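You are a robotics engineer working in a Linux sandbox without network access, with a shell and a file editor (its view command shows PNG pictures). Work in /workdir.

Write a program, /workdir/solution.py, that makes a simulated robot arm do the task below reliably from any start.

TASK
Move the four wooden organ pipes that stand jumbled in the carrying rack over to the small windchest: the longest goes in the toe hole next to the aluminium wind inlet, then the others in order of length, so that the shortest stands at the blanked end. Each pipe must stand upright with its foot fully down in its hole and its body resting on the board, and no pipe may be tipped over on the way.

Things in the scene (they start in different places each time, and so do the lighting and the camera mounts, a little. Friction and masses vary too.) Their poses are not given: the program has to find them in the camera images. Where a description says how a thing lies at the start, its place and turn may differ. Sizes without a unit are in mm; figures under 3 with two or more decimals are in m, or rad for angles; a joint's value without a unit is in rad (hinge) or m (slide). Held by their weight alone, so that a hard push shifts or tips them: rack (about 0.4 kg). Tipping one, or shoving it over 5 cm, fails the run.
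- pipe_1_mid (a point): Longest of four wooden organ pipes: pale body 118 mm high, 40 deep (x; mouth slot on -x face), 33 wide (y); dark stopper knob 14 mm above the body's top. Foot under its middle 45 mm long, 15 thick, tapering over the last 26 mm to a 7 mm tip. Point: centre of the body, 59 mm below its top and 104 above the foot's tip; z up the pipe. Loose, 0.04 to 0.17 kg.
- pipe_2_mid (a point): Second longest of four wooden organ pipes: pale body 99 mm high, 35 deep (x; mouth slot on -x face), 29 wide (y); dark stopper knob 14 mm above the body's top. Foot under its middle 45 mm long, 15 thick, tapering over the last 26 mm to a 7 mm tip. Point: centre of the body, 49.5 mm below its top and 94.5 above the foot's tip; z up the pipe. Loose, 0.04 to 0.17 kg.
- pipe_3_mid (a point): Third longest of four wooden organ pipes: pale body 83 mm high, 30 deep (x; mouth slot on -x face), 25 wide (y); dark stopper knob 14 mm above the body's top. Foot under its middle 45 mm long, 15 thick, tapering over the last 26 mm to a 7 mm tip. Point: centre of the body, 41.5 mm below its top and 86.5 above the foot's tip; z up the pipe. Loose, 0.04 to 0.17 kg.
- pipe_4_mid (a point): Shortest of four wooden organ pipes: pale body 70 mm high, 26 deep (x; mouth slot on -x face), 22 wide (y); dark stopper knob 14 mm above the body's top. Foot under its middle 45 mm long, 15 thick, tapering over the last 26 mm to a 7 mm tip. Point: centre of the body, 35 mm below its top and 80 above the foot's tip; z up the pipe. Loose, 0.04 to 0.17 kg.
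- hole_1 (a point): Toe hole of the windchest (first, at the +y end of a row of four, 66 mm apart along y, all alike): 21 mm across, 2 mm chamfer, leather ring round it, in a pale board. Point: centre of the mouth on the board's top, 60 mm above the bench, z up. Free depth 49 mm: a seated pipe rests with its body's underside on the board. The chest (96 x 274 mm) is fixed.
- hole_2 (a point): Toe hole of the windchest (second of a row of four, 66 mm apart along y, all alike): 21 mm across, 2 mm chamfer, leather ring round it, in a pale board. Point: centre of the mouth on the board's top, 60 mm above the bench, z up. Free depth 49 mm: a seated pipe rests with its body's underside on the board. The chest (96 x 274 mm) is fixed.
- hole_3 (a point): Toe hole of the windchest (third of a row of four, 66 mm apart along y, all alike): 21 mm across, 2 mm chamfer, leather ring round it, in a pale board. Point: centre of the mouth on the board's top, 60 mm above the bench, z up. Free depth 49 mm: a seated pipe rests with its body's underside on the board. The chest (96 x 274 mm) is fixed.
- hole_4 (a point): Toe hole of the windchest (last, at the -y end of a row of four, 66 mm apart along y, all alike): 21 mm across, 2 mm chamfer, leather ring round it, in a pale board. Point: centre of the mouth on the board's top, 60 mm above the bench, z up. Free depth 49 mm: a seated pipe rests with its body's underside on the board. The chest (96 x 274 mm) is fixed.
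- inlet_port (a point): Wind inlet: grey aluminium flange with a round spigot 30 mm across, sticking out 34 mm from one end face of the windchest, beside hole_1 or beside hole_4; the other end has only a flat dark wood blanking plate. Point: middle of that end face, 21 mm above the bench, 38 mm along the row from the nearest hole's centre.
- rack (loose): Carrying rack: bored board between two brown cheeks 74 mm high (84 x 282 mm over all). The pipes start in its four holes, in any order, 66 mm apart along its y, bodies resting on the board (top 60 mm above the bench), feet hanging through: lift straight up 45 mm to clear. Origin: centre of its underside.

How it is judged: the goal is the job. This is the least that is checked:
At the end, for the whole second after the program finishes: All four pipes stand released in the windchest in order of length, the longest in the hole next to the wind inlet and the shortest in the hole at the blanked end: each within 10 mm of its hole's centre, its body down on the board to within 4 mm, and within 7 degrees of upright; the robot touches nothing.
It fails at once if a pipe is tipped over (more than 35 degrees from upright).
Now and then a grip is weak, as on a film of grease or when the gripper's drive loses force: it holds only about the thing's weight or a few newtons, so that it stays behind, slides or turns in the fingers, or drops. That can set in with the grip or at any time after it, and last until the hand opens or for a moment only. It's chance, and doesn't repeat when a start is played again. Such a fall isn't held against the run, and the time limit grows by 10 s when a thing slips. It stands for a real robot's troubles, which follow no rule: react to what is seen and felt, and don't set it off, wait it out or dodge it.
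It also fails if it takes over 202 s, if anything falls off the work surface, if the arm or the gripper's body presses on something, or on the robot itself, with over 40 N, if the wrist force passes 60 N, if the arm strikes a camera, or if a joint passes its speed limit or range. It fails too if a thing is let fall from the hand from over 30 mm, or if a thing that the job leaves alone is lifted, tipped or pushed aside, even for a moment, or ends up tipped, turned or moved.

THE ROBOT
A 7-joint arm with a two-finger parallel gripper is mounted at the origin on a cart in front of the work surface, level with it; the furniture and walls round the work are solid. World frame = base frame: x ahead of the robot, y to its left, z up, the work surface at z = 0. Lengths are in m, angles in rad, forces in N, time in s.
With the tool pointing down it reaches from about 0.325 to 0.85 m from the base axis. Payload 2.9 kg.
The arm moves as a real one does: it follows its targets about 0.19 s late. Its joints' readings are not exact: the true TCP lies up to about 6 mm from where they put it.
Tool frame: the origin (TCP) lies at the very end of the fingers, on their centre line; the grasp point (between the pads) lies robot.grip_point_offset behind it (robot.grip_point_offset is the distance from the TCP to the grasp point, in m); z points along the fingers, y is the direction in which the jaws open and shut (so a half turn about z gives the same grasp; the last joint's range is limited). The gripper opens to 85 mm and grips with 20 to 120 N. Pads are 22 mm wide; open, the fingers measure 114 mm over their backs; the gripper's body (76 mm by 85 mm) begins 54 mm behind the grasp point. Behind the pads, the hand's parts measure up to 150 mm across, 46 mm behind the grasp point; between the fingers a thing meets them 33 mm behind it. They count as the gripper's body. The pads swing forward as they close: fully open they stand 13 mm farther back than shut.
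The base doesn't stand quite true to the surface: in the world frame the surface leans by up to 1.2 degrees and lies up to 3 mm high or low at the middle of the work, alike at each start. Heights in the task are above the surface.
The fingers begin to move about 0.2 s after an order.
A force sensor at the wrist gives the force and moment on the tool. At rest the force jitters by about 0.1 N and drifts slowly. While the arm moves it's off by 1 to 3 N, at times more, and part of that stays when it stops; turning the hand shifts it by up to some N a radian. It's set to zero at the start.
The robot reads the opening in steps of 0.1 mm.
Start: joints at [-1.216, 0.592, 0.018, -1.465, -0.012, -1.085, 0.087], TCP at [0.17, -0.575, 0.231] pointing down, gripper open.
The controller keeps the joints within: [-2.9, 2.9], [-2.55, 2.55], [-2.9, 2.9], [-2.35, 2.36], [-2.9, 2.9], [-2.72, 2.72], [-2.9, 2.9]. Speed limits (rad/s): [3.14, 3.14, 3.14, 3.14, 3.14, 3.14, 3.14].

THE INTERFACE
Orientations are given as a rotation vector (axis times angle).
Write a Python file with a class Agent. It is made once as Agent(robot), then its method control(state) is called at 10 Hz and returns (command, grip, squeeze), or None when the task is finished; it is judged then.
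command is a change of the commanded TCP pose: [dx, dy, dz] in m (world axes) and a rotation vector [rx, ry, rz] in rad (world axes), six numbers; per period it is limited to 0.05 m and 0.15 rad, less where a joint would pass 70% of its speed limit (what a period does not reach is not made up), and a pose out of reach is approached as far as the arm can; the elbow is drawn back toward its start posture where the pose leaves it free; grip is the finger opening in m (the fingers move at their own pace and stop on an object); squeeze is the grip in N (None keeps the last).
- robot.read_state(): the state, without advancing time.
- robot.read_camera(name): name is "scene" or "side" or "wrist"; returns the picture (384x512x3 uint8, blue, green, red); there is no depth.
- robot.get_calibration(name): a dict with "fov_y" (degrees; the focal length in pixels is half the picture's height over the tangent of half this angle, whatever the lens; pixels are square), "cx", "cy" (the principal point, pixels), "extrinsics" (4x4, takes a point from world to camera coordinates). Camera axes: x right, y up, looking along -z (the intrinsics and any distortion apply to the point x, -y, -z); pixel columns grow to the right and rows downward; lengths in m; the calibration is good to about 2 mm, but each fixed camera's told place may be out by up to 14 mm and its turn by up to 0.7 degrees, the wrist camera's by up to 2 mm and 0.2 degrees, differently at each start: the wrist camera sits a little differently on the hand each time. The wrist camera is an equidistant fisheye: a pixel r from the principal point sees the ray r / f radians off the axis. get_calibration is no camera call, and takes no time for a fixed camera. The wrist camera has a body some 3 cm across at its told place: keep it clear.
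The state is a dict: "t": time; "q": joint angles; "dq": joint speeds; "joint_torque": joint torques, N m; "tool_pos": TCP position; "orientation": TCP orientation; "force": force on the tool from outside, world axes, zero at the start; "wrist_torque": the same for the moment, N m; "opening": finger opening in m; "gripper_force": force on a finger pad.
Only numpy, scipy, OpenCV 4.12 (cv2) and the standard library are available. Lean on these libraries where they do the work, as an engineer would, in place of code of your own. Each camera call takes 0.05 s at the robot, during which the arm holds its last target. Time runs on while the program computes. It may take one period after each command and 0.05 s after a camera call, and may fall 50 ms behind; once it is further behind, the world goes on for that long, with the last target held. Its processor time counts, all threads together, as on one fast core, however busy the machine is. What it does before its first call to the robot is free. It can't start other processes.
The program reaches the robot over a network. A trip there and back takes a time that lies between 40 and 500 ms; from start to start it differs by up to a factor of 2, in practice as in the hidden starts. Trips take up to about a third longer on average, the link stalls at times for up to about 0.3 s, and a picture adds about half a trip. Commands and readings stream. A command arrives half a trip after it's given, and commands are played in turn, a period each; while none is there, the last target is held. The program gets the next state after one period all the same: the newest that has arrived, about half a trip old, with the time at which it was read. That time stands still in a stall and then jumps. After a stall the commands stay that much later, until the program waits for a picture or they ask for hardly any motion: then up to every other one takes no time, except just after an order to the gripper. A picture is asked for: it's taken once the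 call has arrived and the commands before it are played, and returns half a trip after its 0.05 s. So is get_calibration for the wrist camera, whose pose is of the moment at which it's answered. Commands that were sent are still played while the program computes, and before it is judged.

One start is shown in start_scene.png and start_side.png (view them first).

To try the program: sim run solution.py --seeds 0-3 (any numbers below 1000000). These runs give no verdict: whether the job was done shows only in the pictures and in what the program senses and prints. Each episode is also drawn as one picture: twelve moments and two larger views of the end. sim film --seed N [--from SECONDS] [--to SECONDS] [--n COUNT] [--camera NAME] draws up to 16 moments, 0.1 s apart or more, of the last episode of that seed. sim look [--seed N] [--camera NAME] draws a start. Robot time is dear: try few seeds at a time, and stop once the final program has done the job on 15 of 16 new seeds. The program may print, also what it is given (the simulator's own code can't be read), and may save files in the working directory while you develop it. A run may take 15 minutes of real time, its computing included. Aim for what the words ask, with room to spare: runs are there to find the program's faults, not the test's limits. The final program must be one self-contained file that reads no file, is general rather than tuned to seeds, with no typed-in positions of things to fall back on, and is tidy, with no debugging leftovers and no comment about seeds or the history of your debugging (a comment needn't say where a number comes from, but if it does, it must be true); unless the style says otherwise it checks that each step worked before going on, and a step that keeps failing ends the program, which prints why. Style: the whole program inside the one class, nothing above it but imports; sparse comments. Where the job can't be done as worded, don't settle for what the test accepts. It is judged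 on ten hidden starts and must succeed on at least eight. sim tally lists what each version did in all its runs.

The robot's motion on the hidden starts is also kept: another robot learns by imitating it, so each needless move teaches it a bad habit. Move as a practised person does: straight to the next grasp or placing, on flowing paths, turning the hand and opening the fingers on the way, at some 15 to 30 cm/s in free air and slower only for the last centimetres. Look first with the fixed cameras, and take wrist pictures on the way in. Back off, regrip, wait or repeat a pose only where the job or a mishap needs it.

View /workdir/start_scene.png

View /workdir/start_side.png

```bash
cd /workdir; ls -la; sim --help; sim run --help; sim look --help; sim film --help; python3 -V; nproc
```

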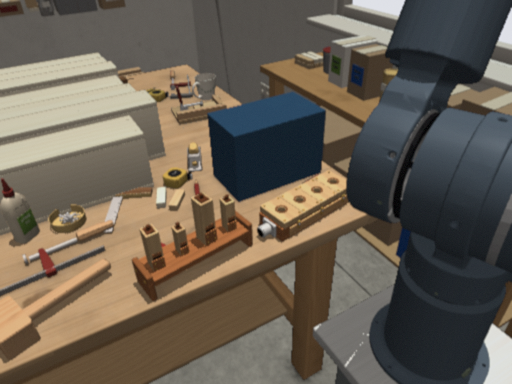

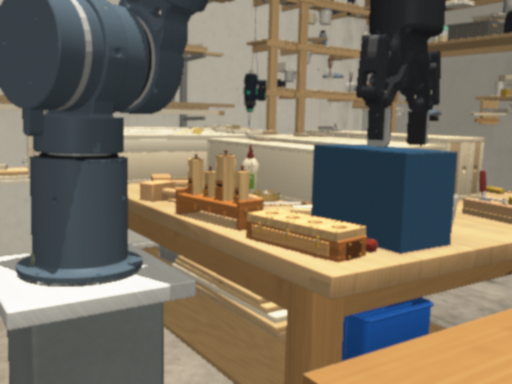

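```text
total 508
drwxr-xr-x  3 agent agent   4096 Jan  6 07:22 .
drwxr-xr-x 23 root  root    4096 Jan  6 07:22 ..
drwxr-xr-x  2 agent agent   4096 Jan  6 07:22 pics
-rw-r--r--  1 agent agent 278979 Jan  1  1970 start_scene.png
-rw-r--r--  1 agent agent 222592 Jan  1  1970 start_side.png
usage: sim [-h] {run,look,film,tally} ...

positional arguments:
  {run,look,film,tally}

options:
  -h, --help            show this help message and exit
usage: sim run [-h] [--seeds SEEDS] [--film] program

positional arguments:
  program

options:
  -h, --help     show this help message and exit
  --seeds SEEDS
  --film
usage: sim look [-h] [--seed SEED] [--camera CAMERA]

options:
  -h, --help       show this help message and exit
  --seed SEED
  --camera CAMERA
usage: sim film [-h] [--seed SEED] [--from START] [--to STOP] [--n N]
                [--camera CAMERA]

options:
  -h, --help       show this help message and exit
  --seed SEED
  --from START
  --to STOP
  --n N
  --camera CAMERA
Python 3.13.15
4
```

```bash
cd /workdir; for s in 0 1 2 3 4 5; do for c in scene side wrist; do sim look --seed $s --camera $c; done; done; ls pics; sim tally
```

```text
picture: /workdir/pics/look_1.png
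picture: /workdir/pics/look_2.png
picture: /workdir/pics/look_3.png
picture: /workdir/pics/look_4.png
picture: /workdir/pics/look_5.png
picture: /workdir/pics/look_6.png
picture: /workdir/pics/look_7.png
picture: /workdir/pics/look_8.png
picture: /workdir/pics/look_9.png
picture: /workdir/pics/look_10.png
picture: /workdir/pics/look_11.png
picture: /workdir/pics/look_12.png
picture: /workdir/pics/look_13.png
picture: /workdir/pics/look_14.png
picture: /workdir/pics/look_15.png
picture: /workdir/pics/look_16.png
picture: /workdir/pics/look_17.png
picture: /workdir/pics/look_18.png
look_1.png
look_10.png
look_11.png
look_12.png
look_13.png
look_14.png
look_15.png
look_16.png
look_17.png
look_18.png
look_2.png
look_3.png
look_4.png
look_5.png
look_6.png
look_7.png
look_8.png
look_9.png
no runs yet
```

```bash
cd /workdir; python3 -c "
import cv2,numpy as np
im=[cv2.imread(f'pics/look_{i}.png') for i in range(1,19)]
print(im[0].shape)
cv2.imwrite('m1.png',np.vstack([np.hstack(im[i*3:i*3+3]) for i in range(3)]))
cv2.imwrite('m2.png',np.vstack([np.hstack(im[i*3:i*3+3]) for i in range(3,6)]))
"
```

View /workdir/m1.png

View /workdir/m2.png

```text
(384, 512, 3)
```

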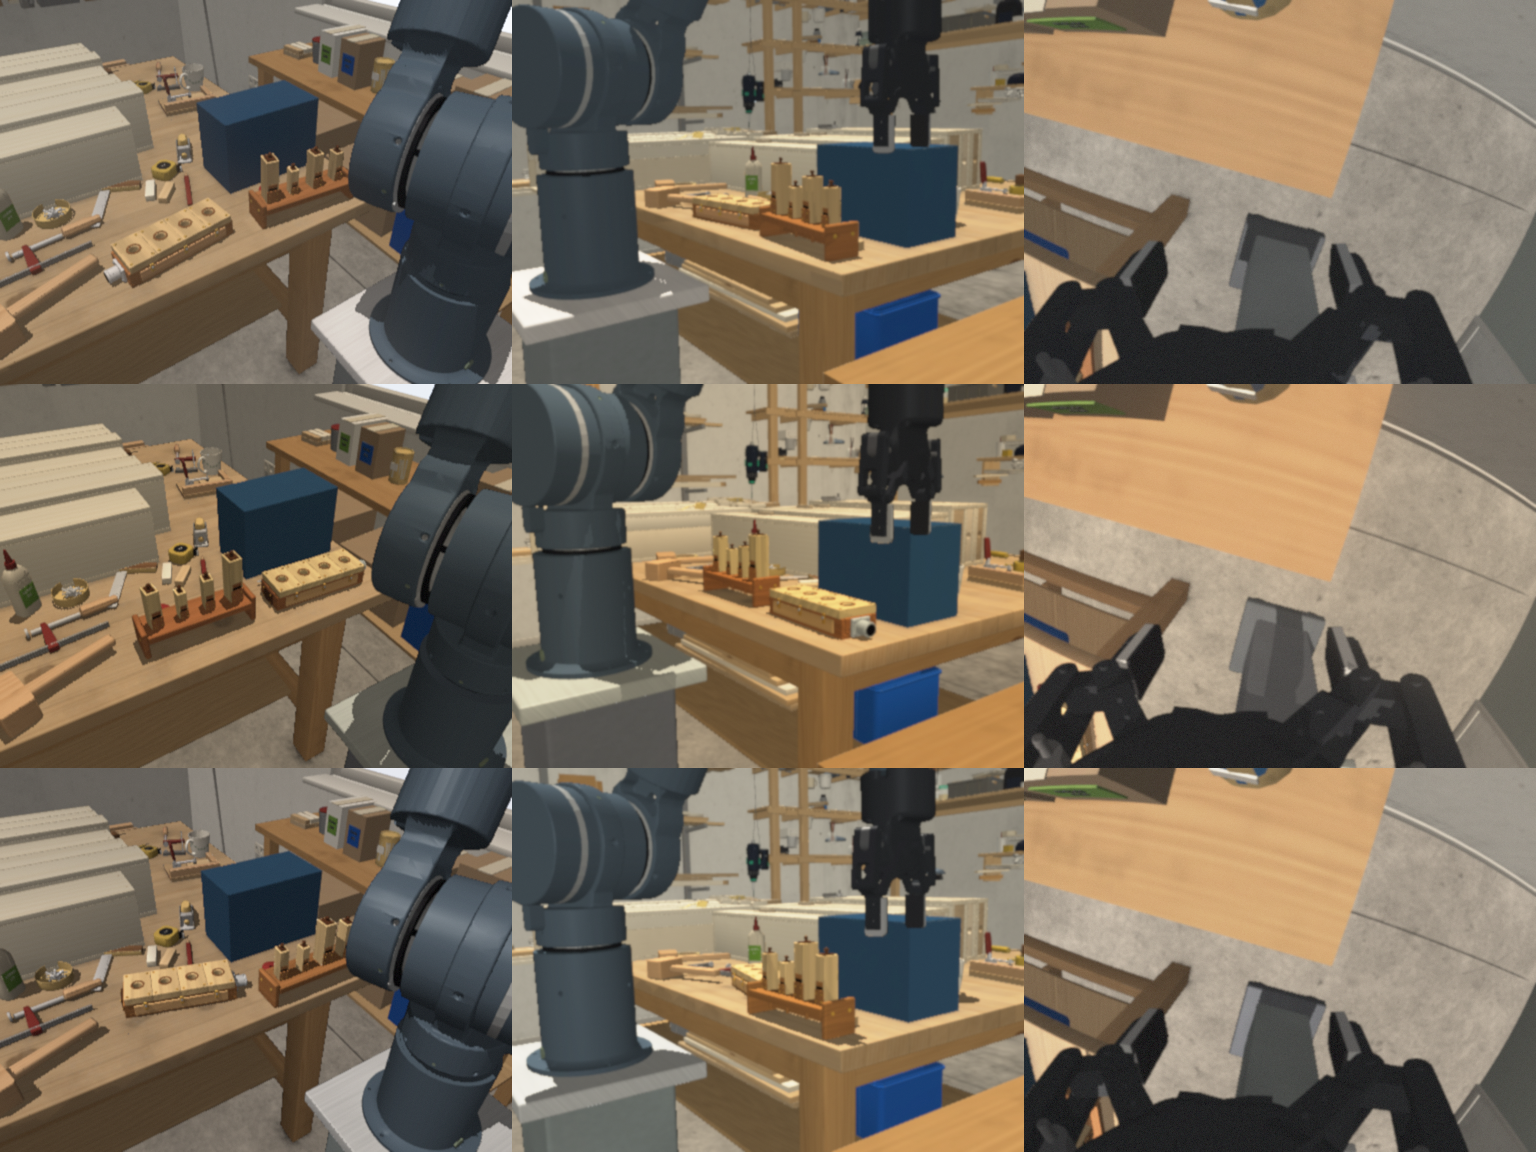

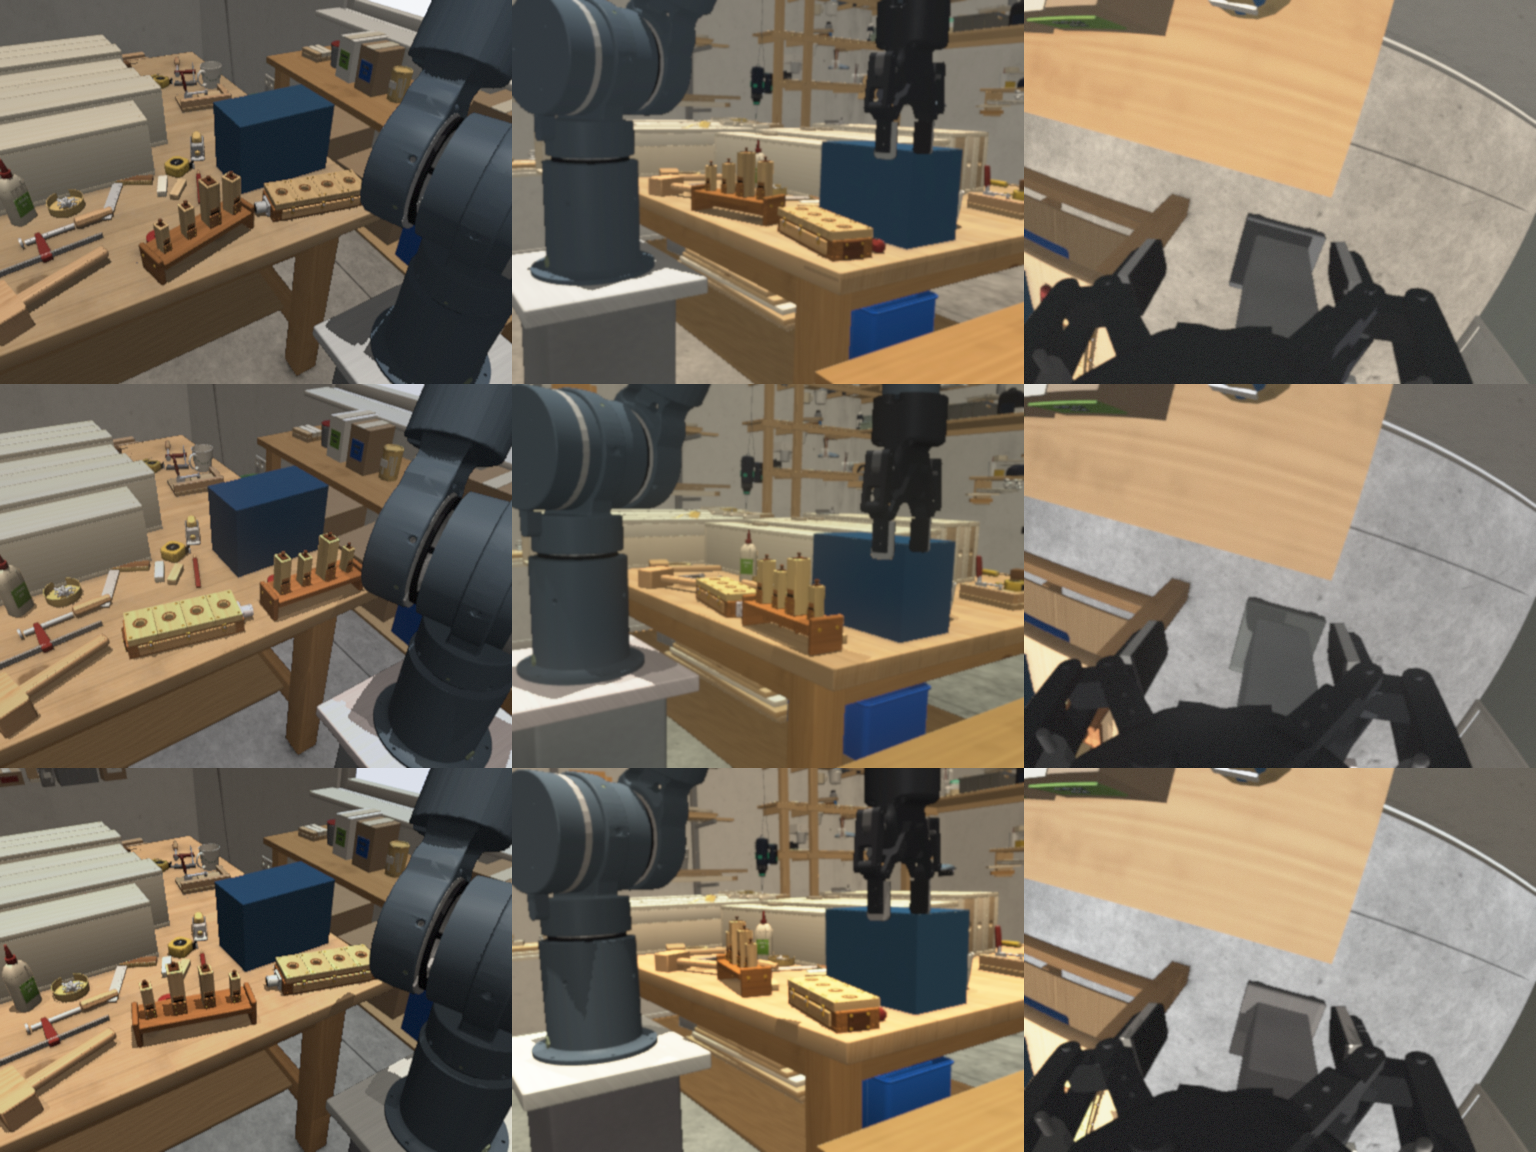

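```bash
cd /workdir; mkdir -p dev data; cat > dev/p0.py <<'E'
import numpy as np, cv2, pickle
class Agent:
    def __init__(s, robot):
        s.r=robot
        np.set_printoptions(precision=4,suppress=True)
        print([a for a in dir(robot) if not a.startswith('_')], robot.grip_point_offset)
        print(robot.read_state())
        d={}
        for c in ('scene','side','wrist'):
            k=robot.get_calibration(c); print(c,k, np.linalg.inv(k['extrinsics']))
            d[c]=(robot.read_camera(c),k)
            print(robot.read_state()['t'])
        pickle.dump(d,open('data/p0.pkl','wb'))
    def control(s,st): return None
E
sim run dev/p0.py --seeds 0
```

```text
seed 0: ran (2.6 s)
  peaks (forces smoothed over 0.04 s; joint_speed as a share of its limit): {'wrist_N': 0.13, 'joint_speed': 0.0}
  printed:
    ['IKError', 'get_calibration', 'grip_point_offset', 'read_camera', 'read_state'] 0.0187
    {'t': 0.0, 'q': array([-1.2164,  0.592 ,  0.0199, -1.4651, -0.0105, -1.0849,  0.0872]), 'dq': array([-0.0053, -0.001 , -0.004 ,  0.0015, -0.0011,  0.0003,  0.0004]), 'joint_torque': array([  -0.3263, -125.896 ,   -6.9839,   40.0077,   -1.7946,    0.0253,
              0.0087]), 'tool_pos': array([ 0.1715, -0.5749,  0.2309]), 'orientation': array([-2.5164,  1.8778, -0.001 ]), 'force': array([0., 0., 0.]), 'wrist_torque': array([-0.0026, -0.0017, -0.0039]), 'gripper_force': 0.0, 'opening': 0.08542799999999999}
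    scene {'fov_y': 49.899905591166316, 'cx': 255.4519675649061, 'cy': 190.82920585694984, 'extrinsics': array([[-0.5342, -0.8449, -0.0283,  0.3156],
           [ 0.4951, -0.3399,  0.7996, -0.2727],
           [-0.6852,  0.4131,  0.5999, -0.7858],
           [ 0.    ,  0.    ,  0.    ,  1.    ]])} [[-0.5342  0.4951 -0.6852 -0.2348]
     [-0.8449 -0.3399  0.4131  0.4986]
     [-0.0283  0.7996  0.5999  0.6984]
     [ 0.      0.      0.      1.    ]]
    0.2583
    side {'fov_y': 39.101658192092266, 'cx': 265.38919514050207, 'cy': 192.7509210017802, 'extrinsics': array([[ 0.8083, -0.5878, -0.0353, -0.3318],
           [ 0.1118,  0.0944,  0.9892, -0.1518],
           [-0.5781, -0.8035,  0.1421, -0.9802],
           [ 0.    ,  0.    ,  0.    ,  1.    ]])} [[ 0.8083  0.1118 -0.5781 -0.2815]
     [-0.5878  0.0944 -0.8035 -0.9683]
     [-0.0353  0.9892  0.1421  0.2777]
     [ 0.      0.      0.      1.    ]]
    0.6333
    wrist {'fov_y': 65.70646984690485, 'cx': 255.78076186695853, 'cy': 187.34203947893567, 'extrinsics': array([[-0.9588, -0.2842, -0.0023, -0.0184],
           [ 0.2713, -0.9128, -0.3052, -0.5324],
           [ 0.0847, -0.2932,  0.9523, -0.5642],
           [ 0.    ,  0.    ,  0.    ,  1.    ]])} [[-0.9588  0.2713  0.0847  0.1745]
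     [-0.2842 -0.9128 -0.2932 -0.6567]
     [-0.0023 -0.3052  0.9523  0.3747]
     [ 0.      0.      0.      1.    ]]
    1.2
1 run
```

```bash
cd /workdir; cat > dev/g.py <<'E'
import pickle,numpy as np,cv2
np.set_printoptions(precision=3,suppress=True)
d=pickle.load(open('data/p0.pkl','rb'))
def ray(c,u,v):
    k=d[c][1]; f=192/np.tan(np.radians(k['fov_y'])/2); T=np.linalg.inv(k['extrinsics'])
    return T[:3,3],T[:3,:3]@np.array([(u-k['cx'])/f,-(v-k['cy'])/f,-1])
def pl(c,u,v,z):
    o,r=ray(c,u,v); return o+r*(z-o[2])/r[2]
print('holes',pl('scene',141,244,.06),pl('scene',208,211,.06))
print('box bottom',pl('scene',232,191,0),pl('scene',204,163,0),pl('side',907-512,246,0),pl('side',955-512,236,0))
for z in (.15,.17,.2): print(z,pl('scene',226,125,z),pl('scene',318,97,z),pl('scene',198,102,z),pl('scene',286,83,z))
print('table edge',pl('scene',0,370,0),pl('scene',350,205,0),pl('side',835-512,273,0))
print('rack',pl('scene',264,226,0),pl('side',835-512,261,0))
cv2.imwrite('m1.png',np.vstack([cv2.resize(d['scene'][0][120:310,80:400],None,fx=4,fy=4,interpolation=cv2.INTER_CUBIC),cv2.resize(d['side'][0][130:280,100:420],None,fx=4,fy=4,interpolation=cv2.INTER_CUBIC)]))
E
python3 dev/g.py
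```

View /workdir/m1.png

```text
holes [0.472 0.375 0.06 ] [0.491 0.198 0.06 ]
box bottom [0.6   0.073 0.   ] [0.776 0.073 0.   ] [ 0.571 -0.237  0.   ] [ 0.714 -0.249  0.   ]
0.15 [0.701 0.024 0.15 ] [ 0.696 -0.304  0.15 ] [0.886 0.022 0.15 ] [ 0.847 -0.289  0.15 ]
0.17 [0.667 0.041 0.17 ] [ 0.662 -0.275  0.17 ] [0.845 0.039 0.17 ] [ 0.807 -0.26   0.17 ]
0.2 [0.615 0.067 0.2  ] [ 0.611 -0.231  0.2  ] [0.784 0.065 0.2  ] [ 0.748 -0.217  0.2  ]
table edge [0.367 0.692 0.   ] [ 0.367 -0.157  0.   ] [ 0.333 -0.279  0.   ]
rack [0.425 0.079 0.   ] [ 0.385 -0.221  0.   ]
```

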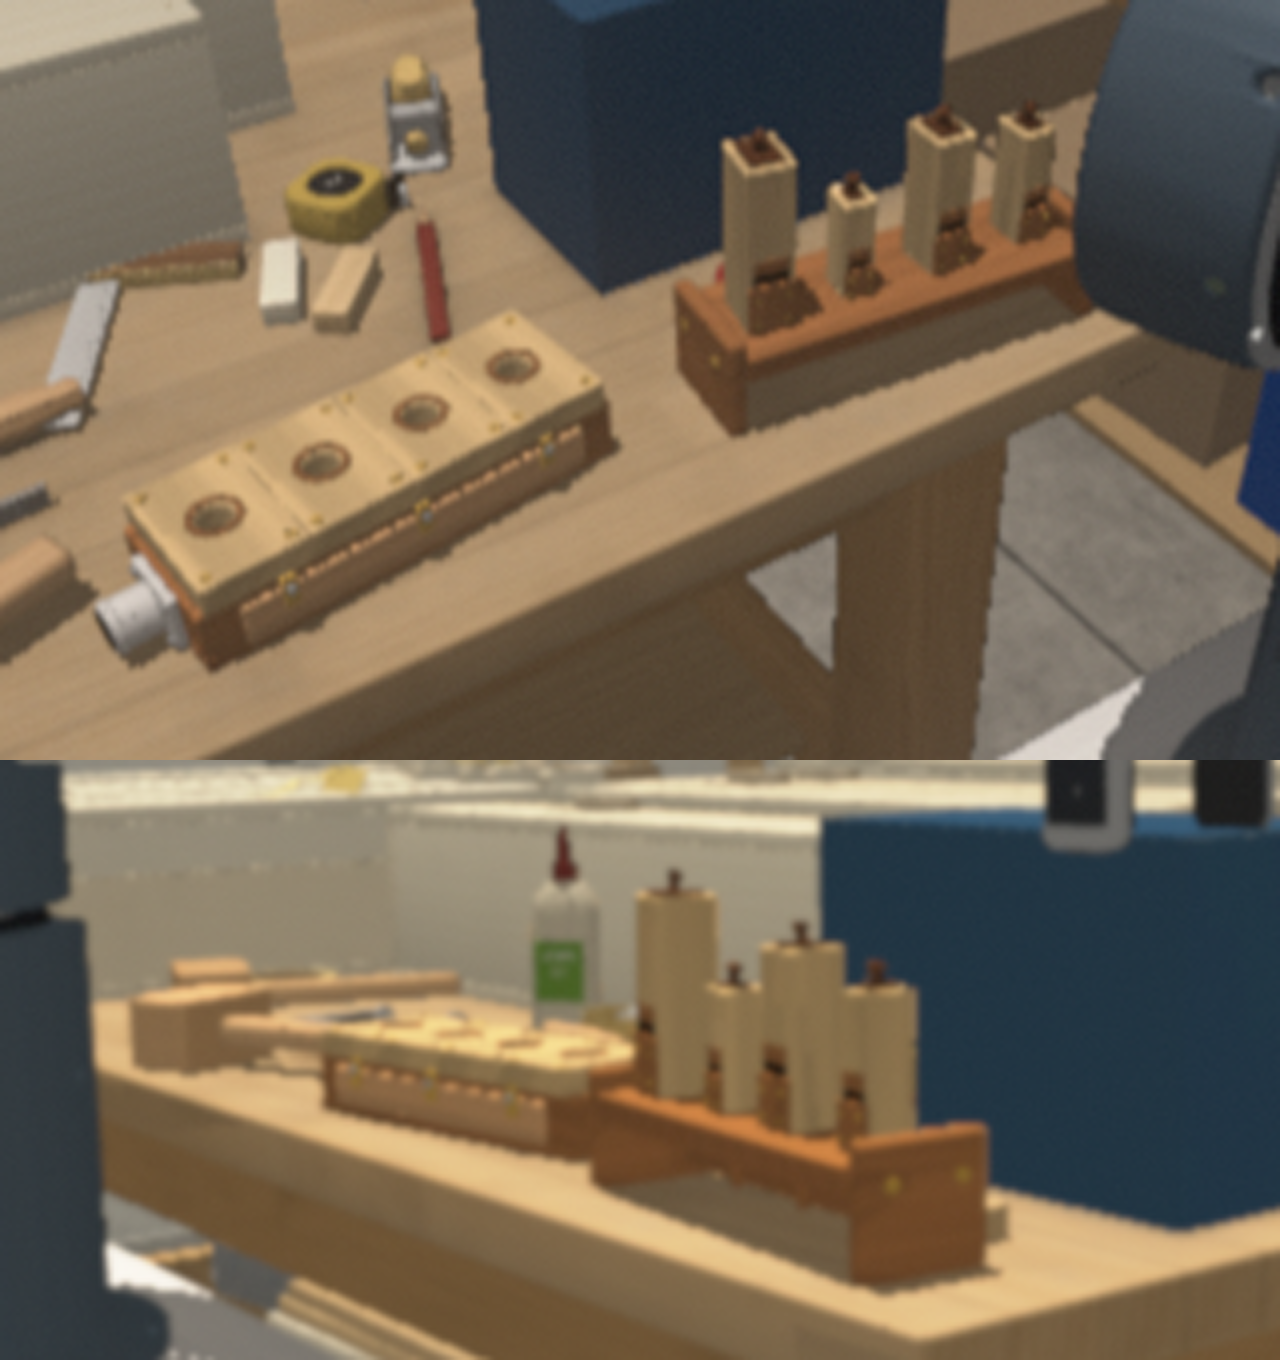

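```bash
cd /workdir; cat > dev/p1.py <<'E'
import numpy as np, cv2, pickle, time, os
from scipy.spatial.transform import Rotation as R
class Agent:
    def __init__(s, robot):
        s.r=robot; s.st=robot.read_state(); s.p=s.st['tool_pos'].copy(); s.R=R.from_rotvec(s.st['orientation'])
        s.log=[]; s.pics=[]; s.g=s.run(); s.grip=0.085
    def pic(s,c,cal=True):
        a=s.r.read_state(); im=s.r.read_camera(c); b=s.r.read_state()
        k=s.r.get_calibration(c) if cal else None
        s.pics.append(dict(c=c,im=im,a=a,b=b,k=k,e=s.r.read_state(),p=s.p.copy()))
    def move(s,p,yaw,v=0.25):
        p=np.array(p); R1=R.from_euler('z',yaw)*R.from_euler('x',np.pi); p0,R0=s.p.copy(),s.R
        rv=(R1*R0.inv()).as_rotvec(); n=int(max(6,np.linalg.norm(p-p0)/v*15,np.linalg.norm(rv)*15))
        for i in range(1,n+1):
            u=i/n;u=u*u*(3-2*u); q=p0+(p-p0)*u; Q=R.from_rotvec(rv*u)*R0
            c=np.r_[q-s.p,(Q*s.R.inv()).as_rotvec()]; s.p,s.R=q,Q
            yield c
    def wait(s,n):
        for i in range(n): yield np.zeros(6)
    def run(s):
        s.pic('scene');s.pic('side');s.pic('wrist')
        s.grip=0.06
        for p in [(0.45,-0.2,0.3),(0.46,-0.06,0.3),(0.46,0.1,0.3),(0.46,0.28,0.3),(0.46,0.32,0.23),(0.46,0.2,0.23)]:
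            yield from s.move(p,-np.pi/2)
            s.pic('wrist',False)
            yield from s.wait(5)
            s.pic('wrist')
            print(s.p-s.st['tool_pos'],s.st['q'].round(2),s.st['force'].round(1))
            if p[1]in(-0.2,0.1): s.pic('scene');s.pic('side')
        n=len([f for f in os.listdir('data') if f.startswith('p1_')])
        pickle.dump((s.pics,s.log),open(f'data/p1_{n}.pkl','wb'))
    def control(s,st):
        s.st=st
        try: c=next(s.g)
        except StopIteration: return None
        s.log.append((st,s.p.copy()))
        return c,s.grip,40
E
sim run dev/p1.py --seeds 0; sim run dev/p1.py --seeds 1;  sim run dev/p1.py --seeds 5; ls data pics
cat > dev/show.py <<'E'
import pickle,sys,cv2,numpy as np
def mosaic(ims,n=3,name='m1.png'):
    ims=list(ims)
    while len(ims)%n: ims.append(np.zeros_like(ims[0]))
    cv2.imwrite(name,np.vstack([np.hstack(ims[i:i+n]) for i in range(0,len(ims),n)]))
E
cd /workdir; python3 -c "
import sys;sys.path.insert(0,'dev')
from show import *
for j in range(3):
  P,L=pickle.load(open(f'data/p1_{j}.pkl','rb'))
  mosaic([p['im'] for p in P[3:] if p['k'] is not None and p['c']!='side'],name=f'm{j+1}.png')
  for p in P: print(p['c'],p['a']['t'],p['b']['t'],p['e']['t'],(p['b']['tool_pos']-p['p']).round(4))
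"
```

View /workdir/m1.png

View /workdir/m3.png

```text
seed 0: ran (19.8 s, 0.07 s of it while the program computed)
  peaks (forces smoothed over 0.04 s; joint_speed as a share of its limit): {'wrist_N': 1.82, 'joint_speed': 0.21}
  printed:
    [ 7.04613575e-04 -5.94738045e-05 -3.94260440e-04] [-0.3   0.34 -0.04 -1.68  0.01 -1.12  1.24] [ 2.2 -0.9 -0.1]
    [ 0.00122619 -0.00075947 -0.00023125] [-0.    0.28 -0.03 -1.76  0.01 -1.1   1.53] [ 2.4 -0.5 -0.1]
    [ 0.00061886 -0.00132325 -0.00023141] [ 0.31  0.29  0.   -1.75  0.   -1.11  1.89] [ 2.1 -1.1  0. ]
    [ 0.00141231 -0.00044147 -0.00082525] [ 0.59  0.4   0.06 -1.58 -0.02 -1.17  2.23] [ 2.1 -0.6  0.1]
    [ 0.00155783  0.00038684 -0.00070529] [ 0.67  0.51  0.03 -1.6  -0.02 -1.03  2.28] [ 2.1 -1.  -0.1]
    [ 0.00119859  0.00053196 -0.00022694] [ 0.54  0.44 -0.05 -1.75  0.03 -0.96  2.05] [ 2.  -0.7 -0.1]
seed 0 drawn, picture: /workdir/pics/film_2_0.png
1 run
seed 1: ran (18.87 s, 0.23 s of it while the program computed)
  peaks (forces smoothed over 0.04 s; joint_speed as a share of its limit): {'wrist_N': 2.26, 'joint_speed': 0.21}
  printed:
    [ 0.00051123 -0.00027638 -0.00035561] [-0.3   0.34 -0.04 -1.68  0.01 -1.12  1.24] [-1.3 -1.1 -0.1]
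    [ 0.00120294 -0.00077499 -0.0002145 ] [-0.    0.28 -0.03 -1.76  0.01 -1.1   1.53] [-1.5 -0.8  0.1]
    [ 0.00039555 -0.00178481 -0.00087948] [ 0.32  0.29  0.   -1.75  0.   -1.1   1.89] [-1.2 -0.8  0.5]
    [ 0.00149715 -0.00087756 -0.00100838] [ 0.59  0.4   0.06 -1.58 -0.02 -1.17  2.23] [-1.6 -1.   0.4]
    [ 0.00136175  0.00074932 -0.00087653] [ 0.67  0.51  0.03 -1.6  -0.02 -1.03  2.28] [-1.1 -0.7  0.1]
    [ 0.00110563  0.00031672 -0.00022229] [ 0.54  0.44 -0.05 -1.75  0.03 -0.96  2.05] [-1.3 -0.7  0.1]
seed 1 drawn, picture: /workdir/pics/film_3_1.png
1 run
seed 5: ran (20.38 s, 0.12 s of it while the program computed)
  peaks (forces smoothed over 0.04 s; joint_speed as a share of its limit): {'wrist_N': 2.08, 'joint_speed': 0.21}
  printed:
    [ 0.00055792 -0.00022894 -0.00036343] [-0.3   0.34 -0.03 -1.68  0.01 -1.13  1.24] [ 1.3  0.4 -0.1]
    [ 0.00123109 -0.00063631 -0.00026212] [-0.    0.28 -0.03 -1.76  0.01 -1.1   1.53] [0.9 0.3 0. ]
    [ 0.00054376 -0.00093501 -0.00069433] [ 0.31  0.29  0.   -1.75  0.   -1.1   1.89] [ 0.9  0.2 -0.1]
    [ 0.00140801 -0.00049381 -0.00088358] [ 0.59  0.4   0.06 -1.58 -0.02 -1.17  2.23] [ 0.9 -0.3 -0.2]
    [ 0.00159732  0.0003386  -0.00066172] [ 0.67  0.51  0.03 -1.6  -0.02 -1.03  2.28] [ 0.9 -0.1  0. ]
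    [ 0.00118484  0.00033572 -0.00024874] [ 0.54  0.44 -0.05 -1.75  0.03 -0.96  2.05] [ 0.9  0.1 -0.3]
seed 5 drawn, picture: /workdir/pics/film_4_5.png
1 run
data:
p0.pkl
p1_0.pkl
p1_1.pkl
p1_2.pkl

pics:
film_2_0.png
film_3_1.png
film_4_5.png
look_1.png
look_10.png
look_11.png
look_12.png
look_13.png
look_14.png
look_15.png
look_16.png
look_17.png
look_18.png
look_2.png
look_3.png
look_4.png
look_5.png
look_6.png
look_7.png
look_8.png
look_9.png
scene 0.0 0.2583 0.2583 [-0.     -0.0001  0.0001]
side 0.2583 0.6333 0.6333 [ 0.     -0.0001  0.0001]
wrist 0.6333 1.0083 1.2083 [ 0.     -0.0001  0.0001]
wrist 4.0167 4.3833 4.3833 [-0.0019 -0.0017  0.0036]
wrist 4.875 5.2583 5.475 [-0.0009 -0.0007  0.0005]
scene 5.475 5.8417 5.8417 [-0.0012 -0.0006  0.0004]
side 5.8417 6.1917 6.1917 [-0.0012 -0.0005  0.0004]
wrist 7.0 7.375 7.375 [-0.003  -0.0036 -0.0009]
wrist 7.875 8.2583 8.4667 [-0.003  -0.0011  0.001 ]
wrist 9.3583 9.7917 9.7917 [ 0.0002 -0.0022 -0.0008]
wrist 10.275 10.6833 10.8833 [-0.0002 -0.0011  0.0028]
scene 10.8833 11.2333 11.2333 [-0.0012 -0.0005  0.0004]
side 11.2333 11.5917 11.5917 [-0.0012 -0.0005  0.0004]
wrist 12.6 12.95 12.95 [-0.002  -0.005  -0.0011]
wrist 13.4583 13.85 14.0667 [-0.0002 -0.001   0.0005]
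wrist 14.675 15.0417 15.0417 [-0.0026 -0.0014  0.0015]
wrist 15.55 15.9333 16.1417 [-0.0019 -0.0022 -0.0004]
wrist 16.8417 17.2583 17.2583 [-0.0005  0.0038  0.0005]
wrist 17.7583 18.125 18.3333 [-0.001  -0.0028  0.0005]
scene 0.0 0.2333 0.2333 [-0.0001 -0.0001  0.0001]
side 0.2333 0.5333 0.5333 [ 0.     -0.0001  0.0001]
wrist 0.5333 0.8667 1.0583 [ 0.0001 -0.0001  0.0001]
wrist 3.8583 4.2167 4.2167 [-0.0018 -0.0015  0.0033]
wrist 4.7083 5.05 5.225 [-0.0009 -0.0007  0.0004]
scene 5.225 5.55 5.55 [-0.0012 -0.0006  0.0004]
side 5.55 5.85 5.85 [-0.0012 -0.0005  0.0004]
wrist 6.65 6.9583 6.9583 [-0.0036 -0.0072 -0.0008]
wrist 7.4833 7.8167 7.9917 [-0.0029 -0.0009  0.0009]
wrist 8.8917 9.2417 9.2417 [-0.0004 -0.0042 -0.0009]
wrist 9.7417 10.075 10.2833 [-0.0004 -0.0012  0.0009]
scene 10.2833 10.6083 10.6083 [-0.0012 -0.0005  0.0004]
side 10.6083 10.9083 10.9083 [-0.0012 -0.0005  0.0003]
wrist 11.925 12.25 12.25 [-0.002  -0.0054 -0.0009]
wrist 12.7417 13.075 13.2583 [-0.0003 -0.0008  0.0004]
wrist 13.8667 14.1917 14.1917 [-0.0027 -0.0017  0.0021]
wrist 14.7 15.0 15.1917 [-0.0018 -0.0021 -0.    ]
wrist 15.9 16.2417 16.2417 [-0.0002  0.0062 -0.0003]
wrist 16.7333 17.0917 17.2667 [-0.001  -0.0025  0.0005]
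scene 0.0 0.25 0.25 [-0.     -0.0001  0.0001]
side 0.25 0.6583 0.6583 [ 0.0001 -0.0001  0.0001]
wrist 0.6583 1.0167 1.2583 [ 0.     -0.0001  0.0001]
wrist 4.075 4.5417 4.5417 [-0.0018 -0.0011  0.0021]
wrist 5.0417 5.4167 5.65 [-0.001  -0.0008  0.0005]
scene 5.65 6.025 6.025 [-0.0012 -0.0005  0.0004]
side 6.025 6.4083 6.4083 [-0.0012 -0.0005  0.0004]
wrist 7.2167 7.6333 7.6333 [-0.0028 -0.0029 -0.001 ]
wrist 8.1333 8.5417 8.7583 [-0.0031 -0.0012  0.001 ]
wrist 9.6583 10.05 10.05 [-0.0003 -0.0037 -0.0007]
wrist 10.55 10.9667 11.2083 [-0.0005 -0.0013  0.0008]
scene 11.2083 11.6 11.6 [-0.0012 -0.0005  0.0004]
side 11.6 11.9667 11.9667 [-0.0012 -0.0005  0.0004]
wrist 12.975 13.375 13.375 [-0.002  -0.0039 -0.0009]
wrist 13.875 14.2667 14.5083 [-0.0002 -0.0009  0.0005]
wrist 15.075 15.5083 15.5083 [-0.0027 -0.0015  0.0017]
wrist 16.025 16.4 16.6583 [-0.0019 -0.0021 -0.0003]
wrist 17.3583 17.7667 17.7667 [-0.0007  0.0044 -0.0003]
wrist 18.2667 18.6667 18.9083 [-0.001  -0.0028  0.0006]
```

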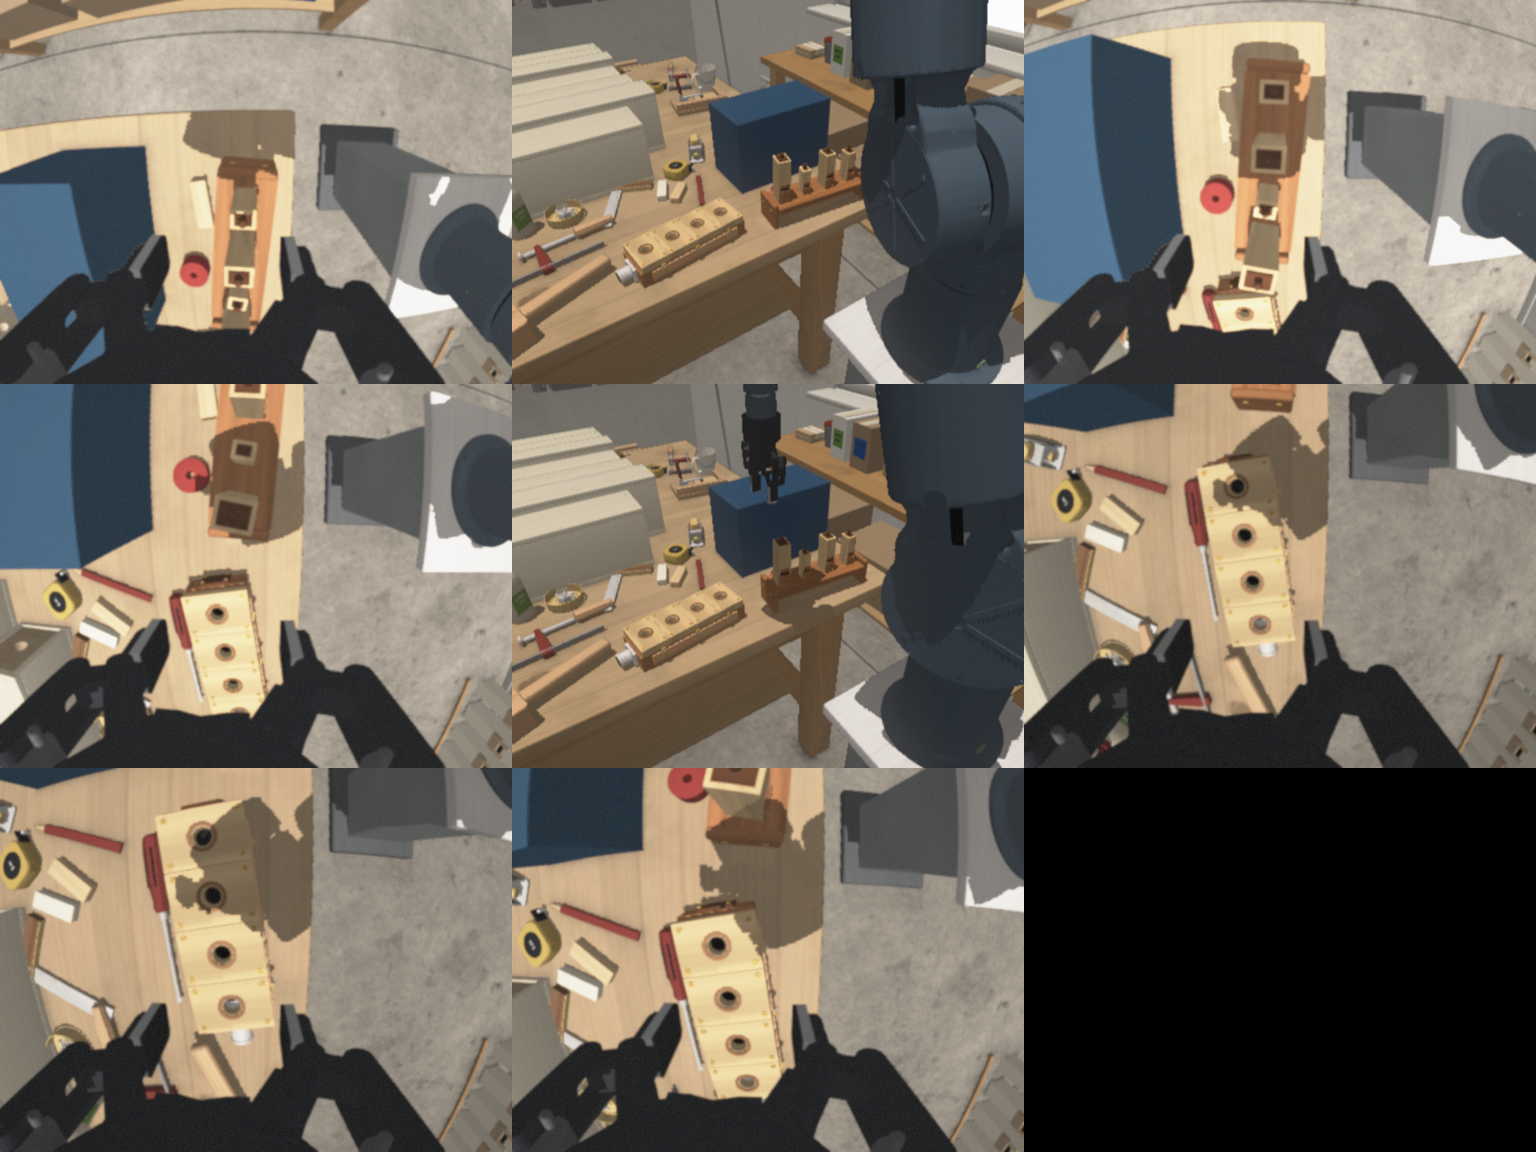

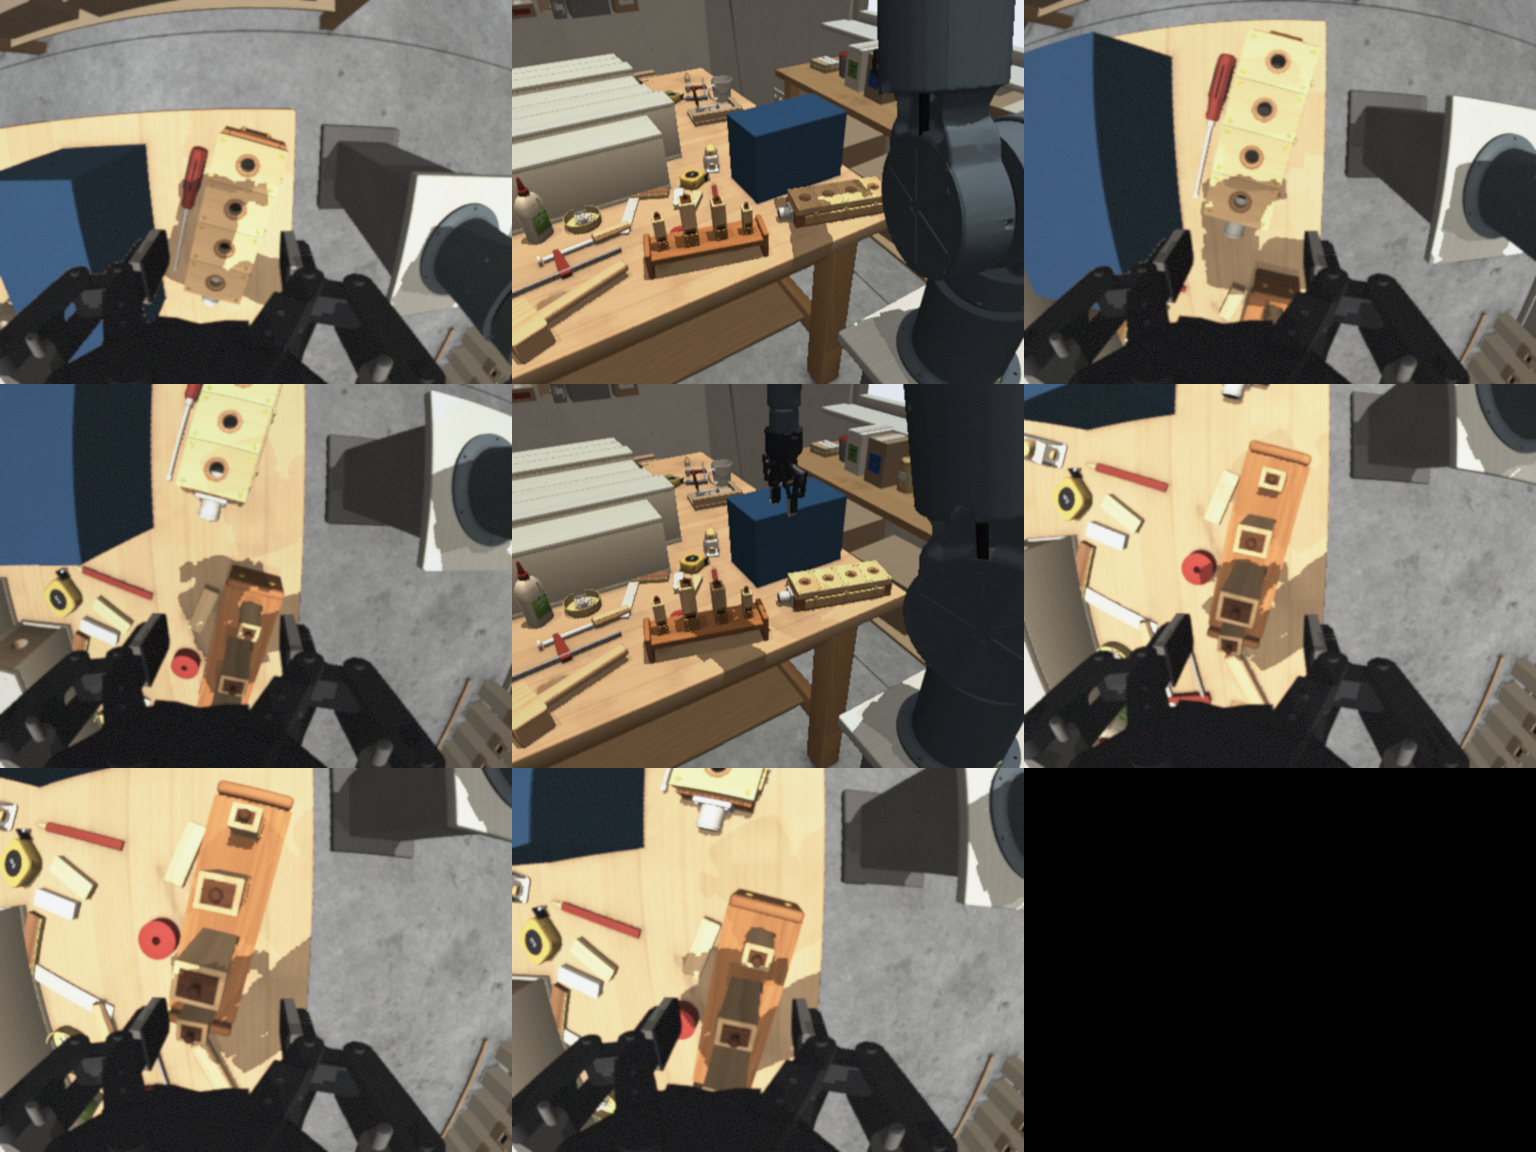

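```bash
cd /workdir; python3 -c "
import sys;sys.path.insert(0,'dev')
from show import *
W=[]
for j in range(3):
  P,L=pickle.load(open(f'data/p1_{j}.pkl','rb'))
  W.append([p['im'] for p in P[3:] if p['k'] is not None and p['c']=='wrist'])
z=lambda im:cv2.resize(im[0:320,160:320],None,fx=3,fy=3,interpolation=cv2.INTER_CUBIC)
mosaic([z(W[0][1]),z(W[2][4]),z(W[1][4]),z(W[0][4])],4)
"
```

View /workdir/m1.png

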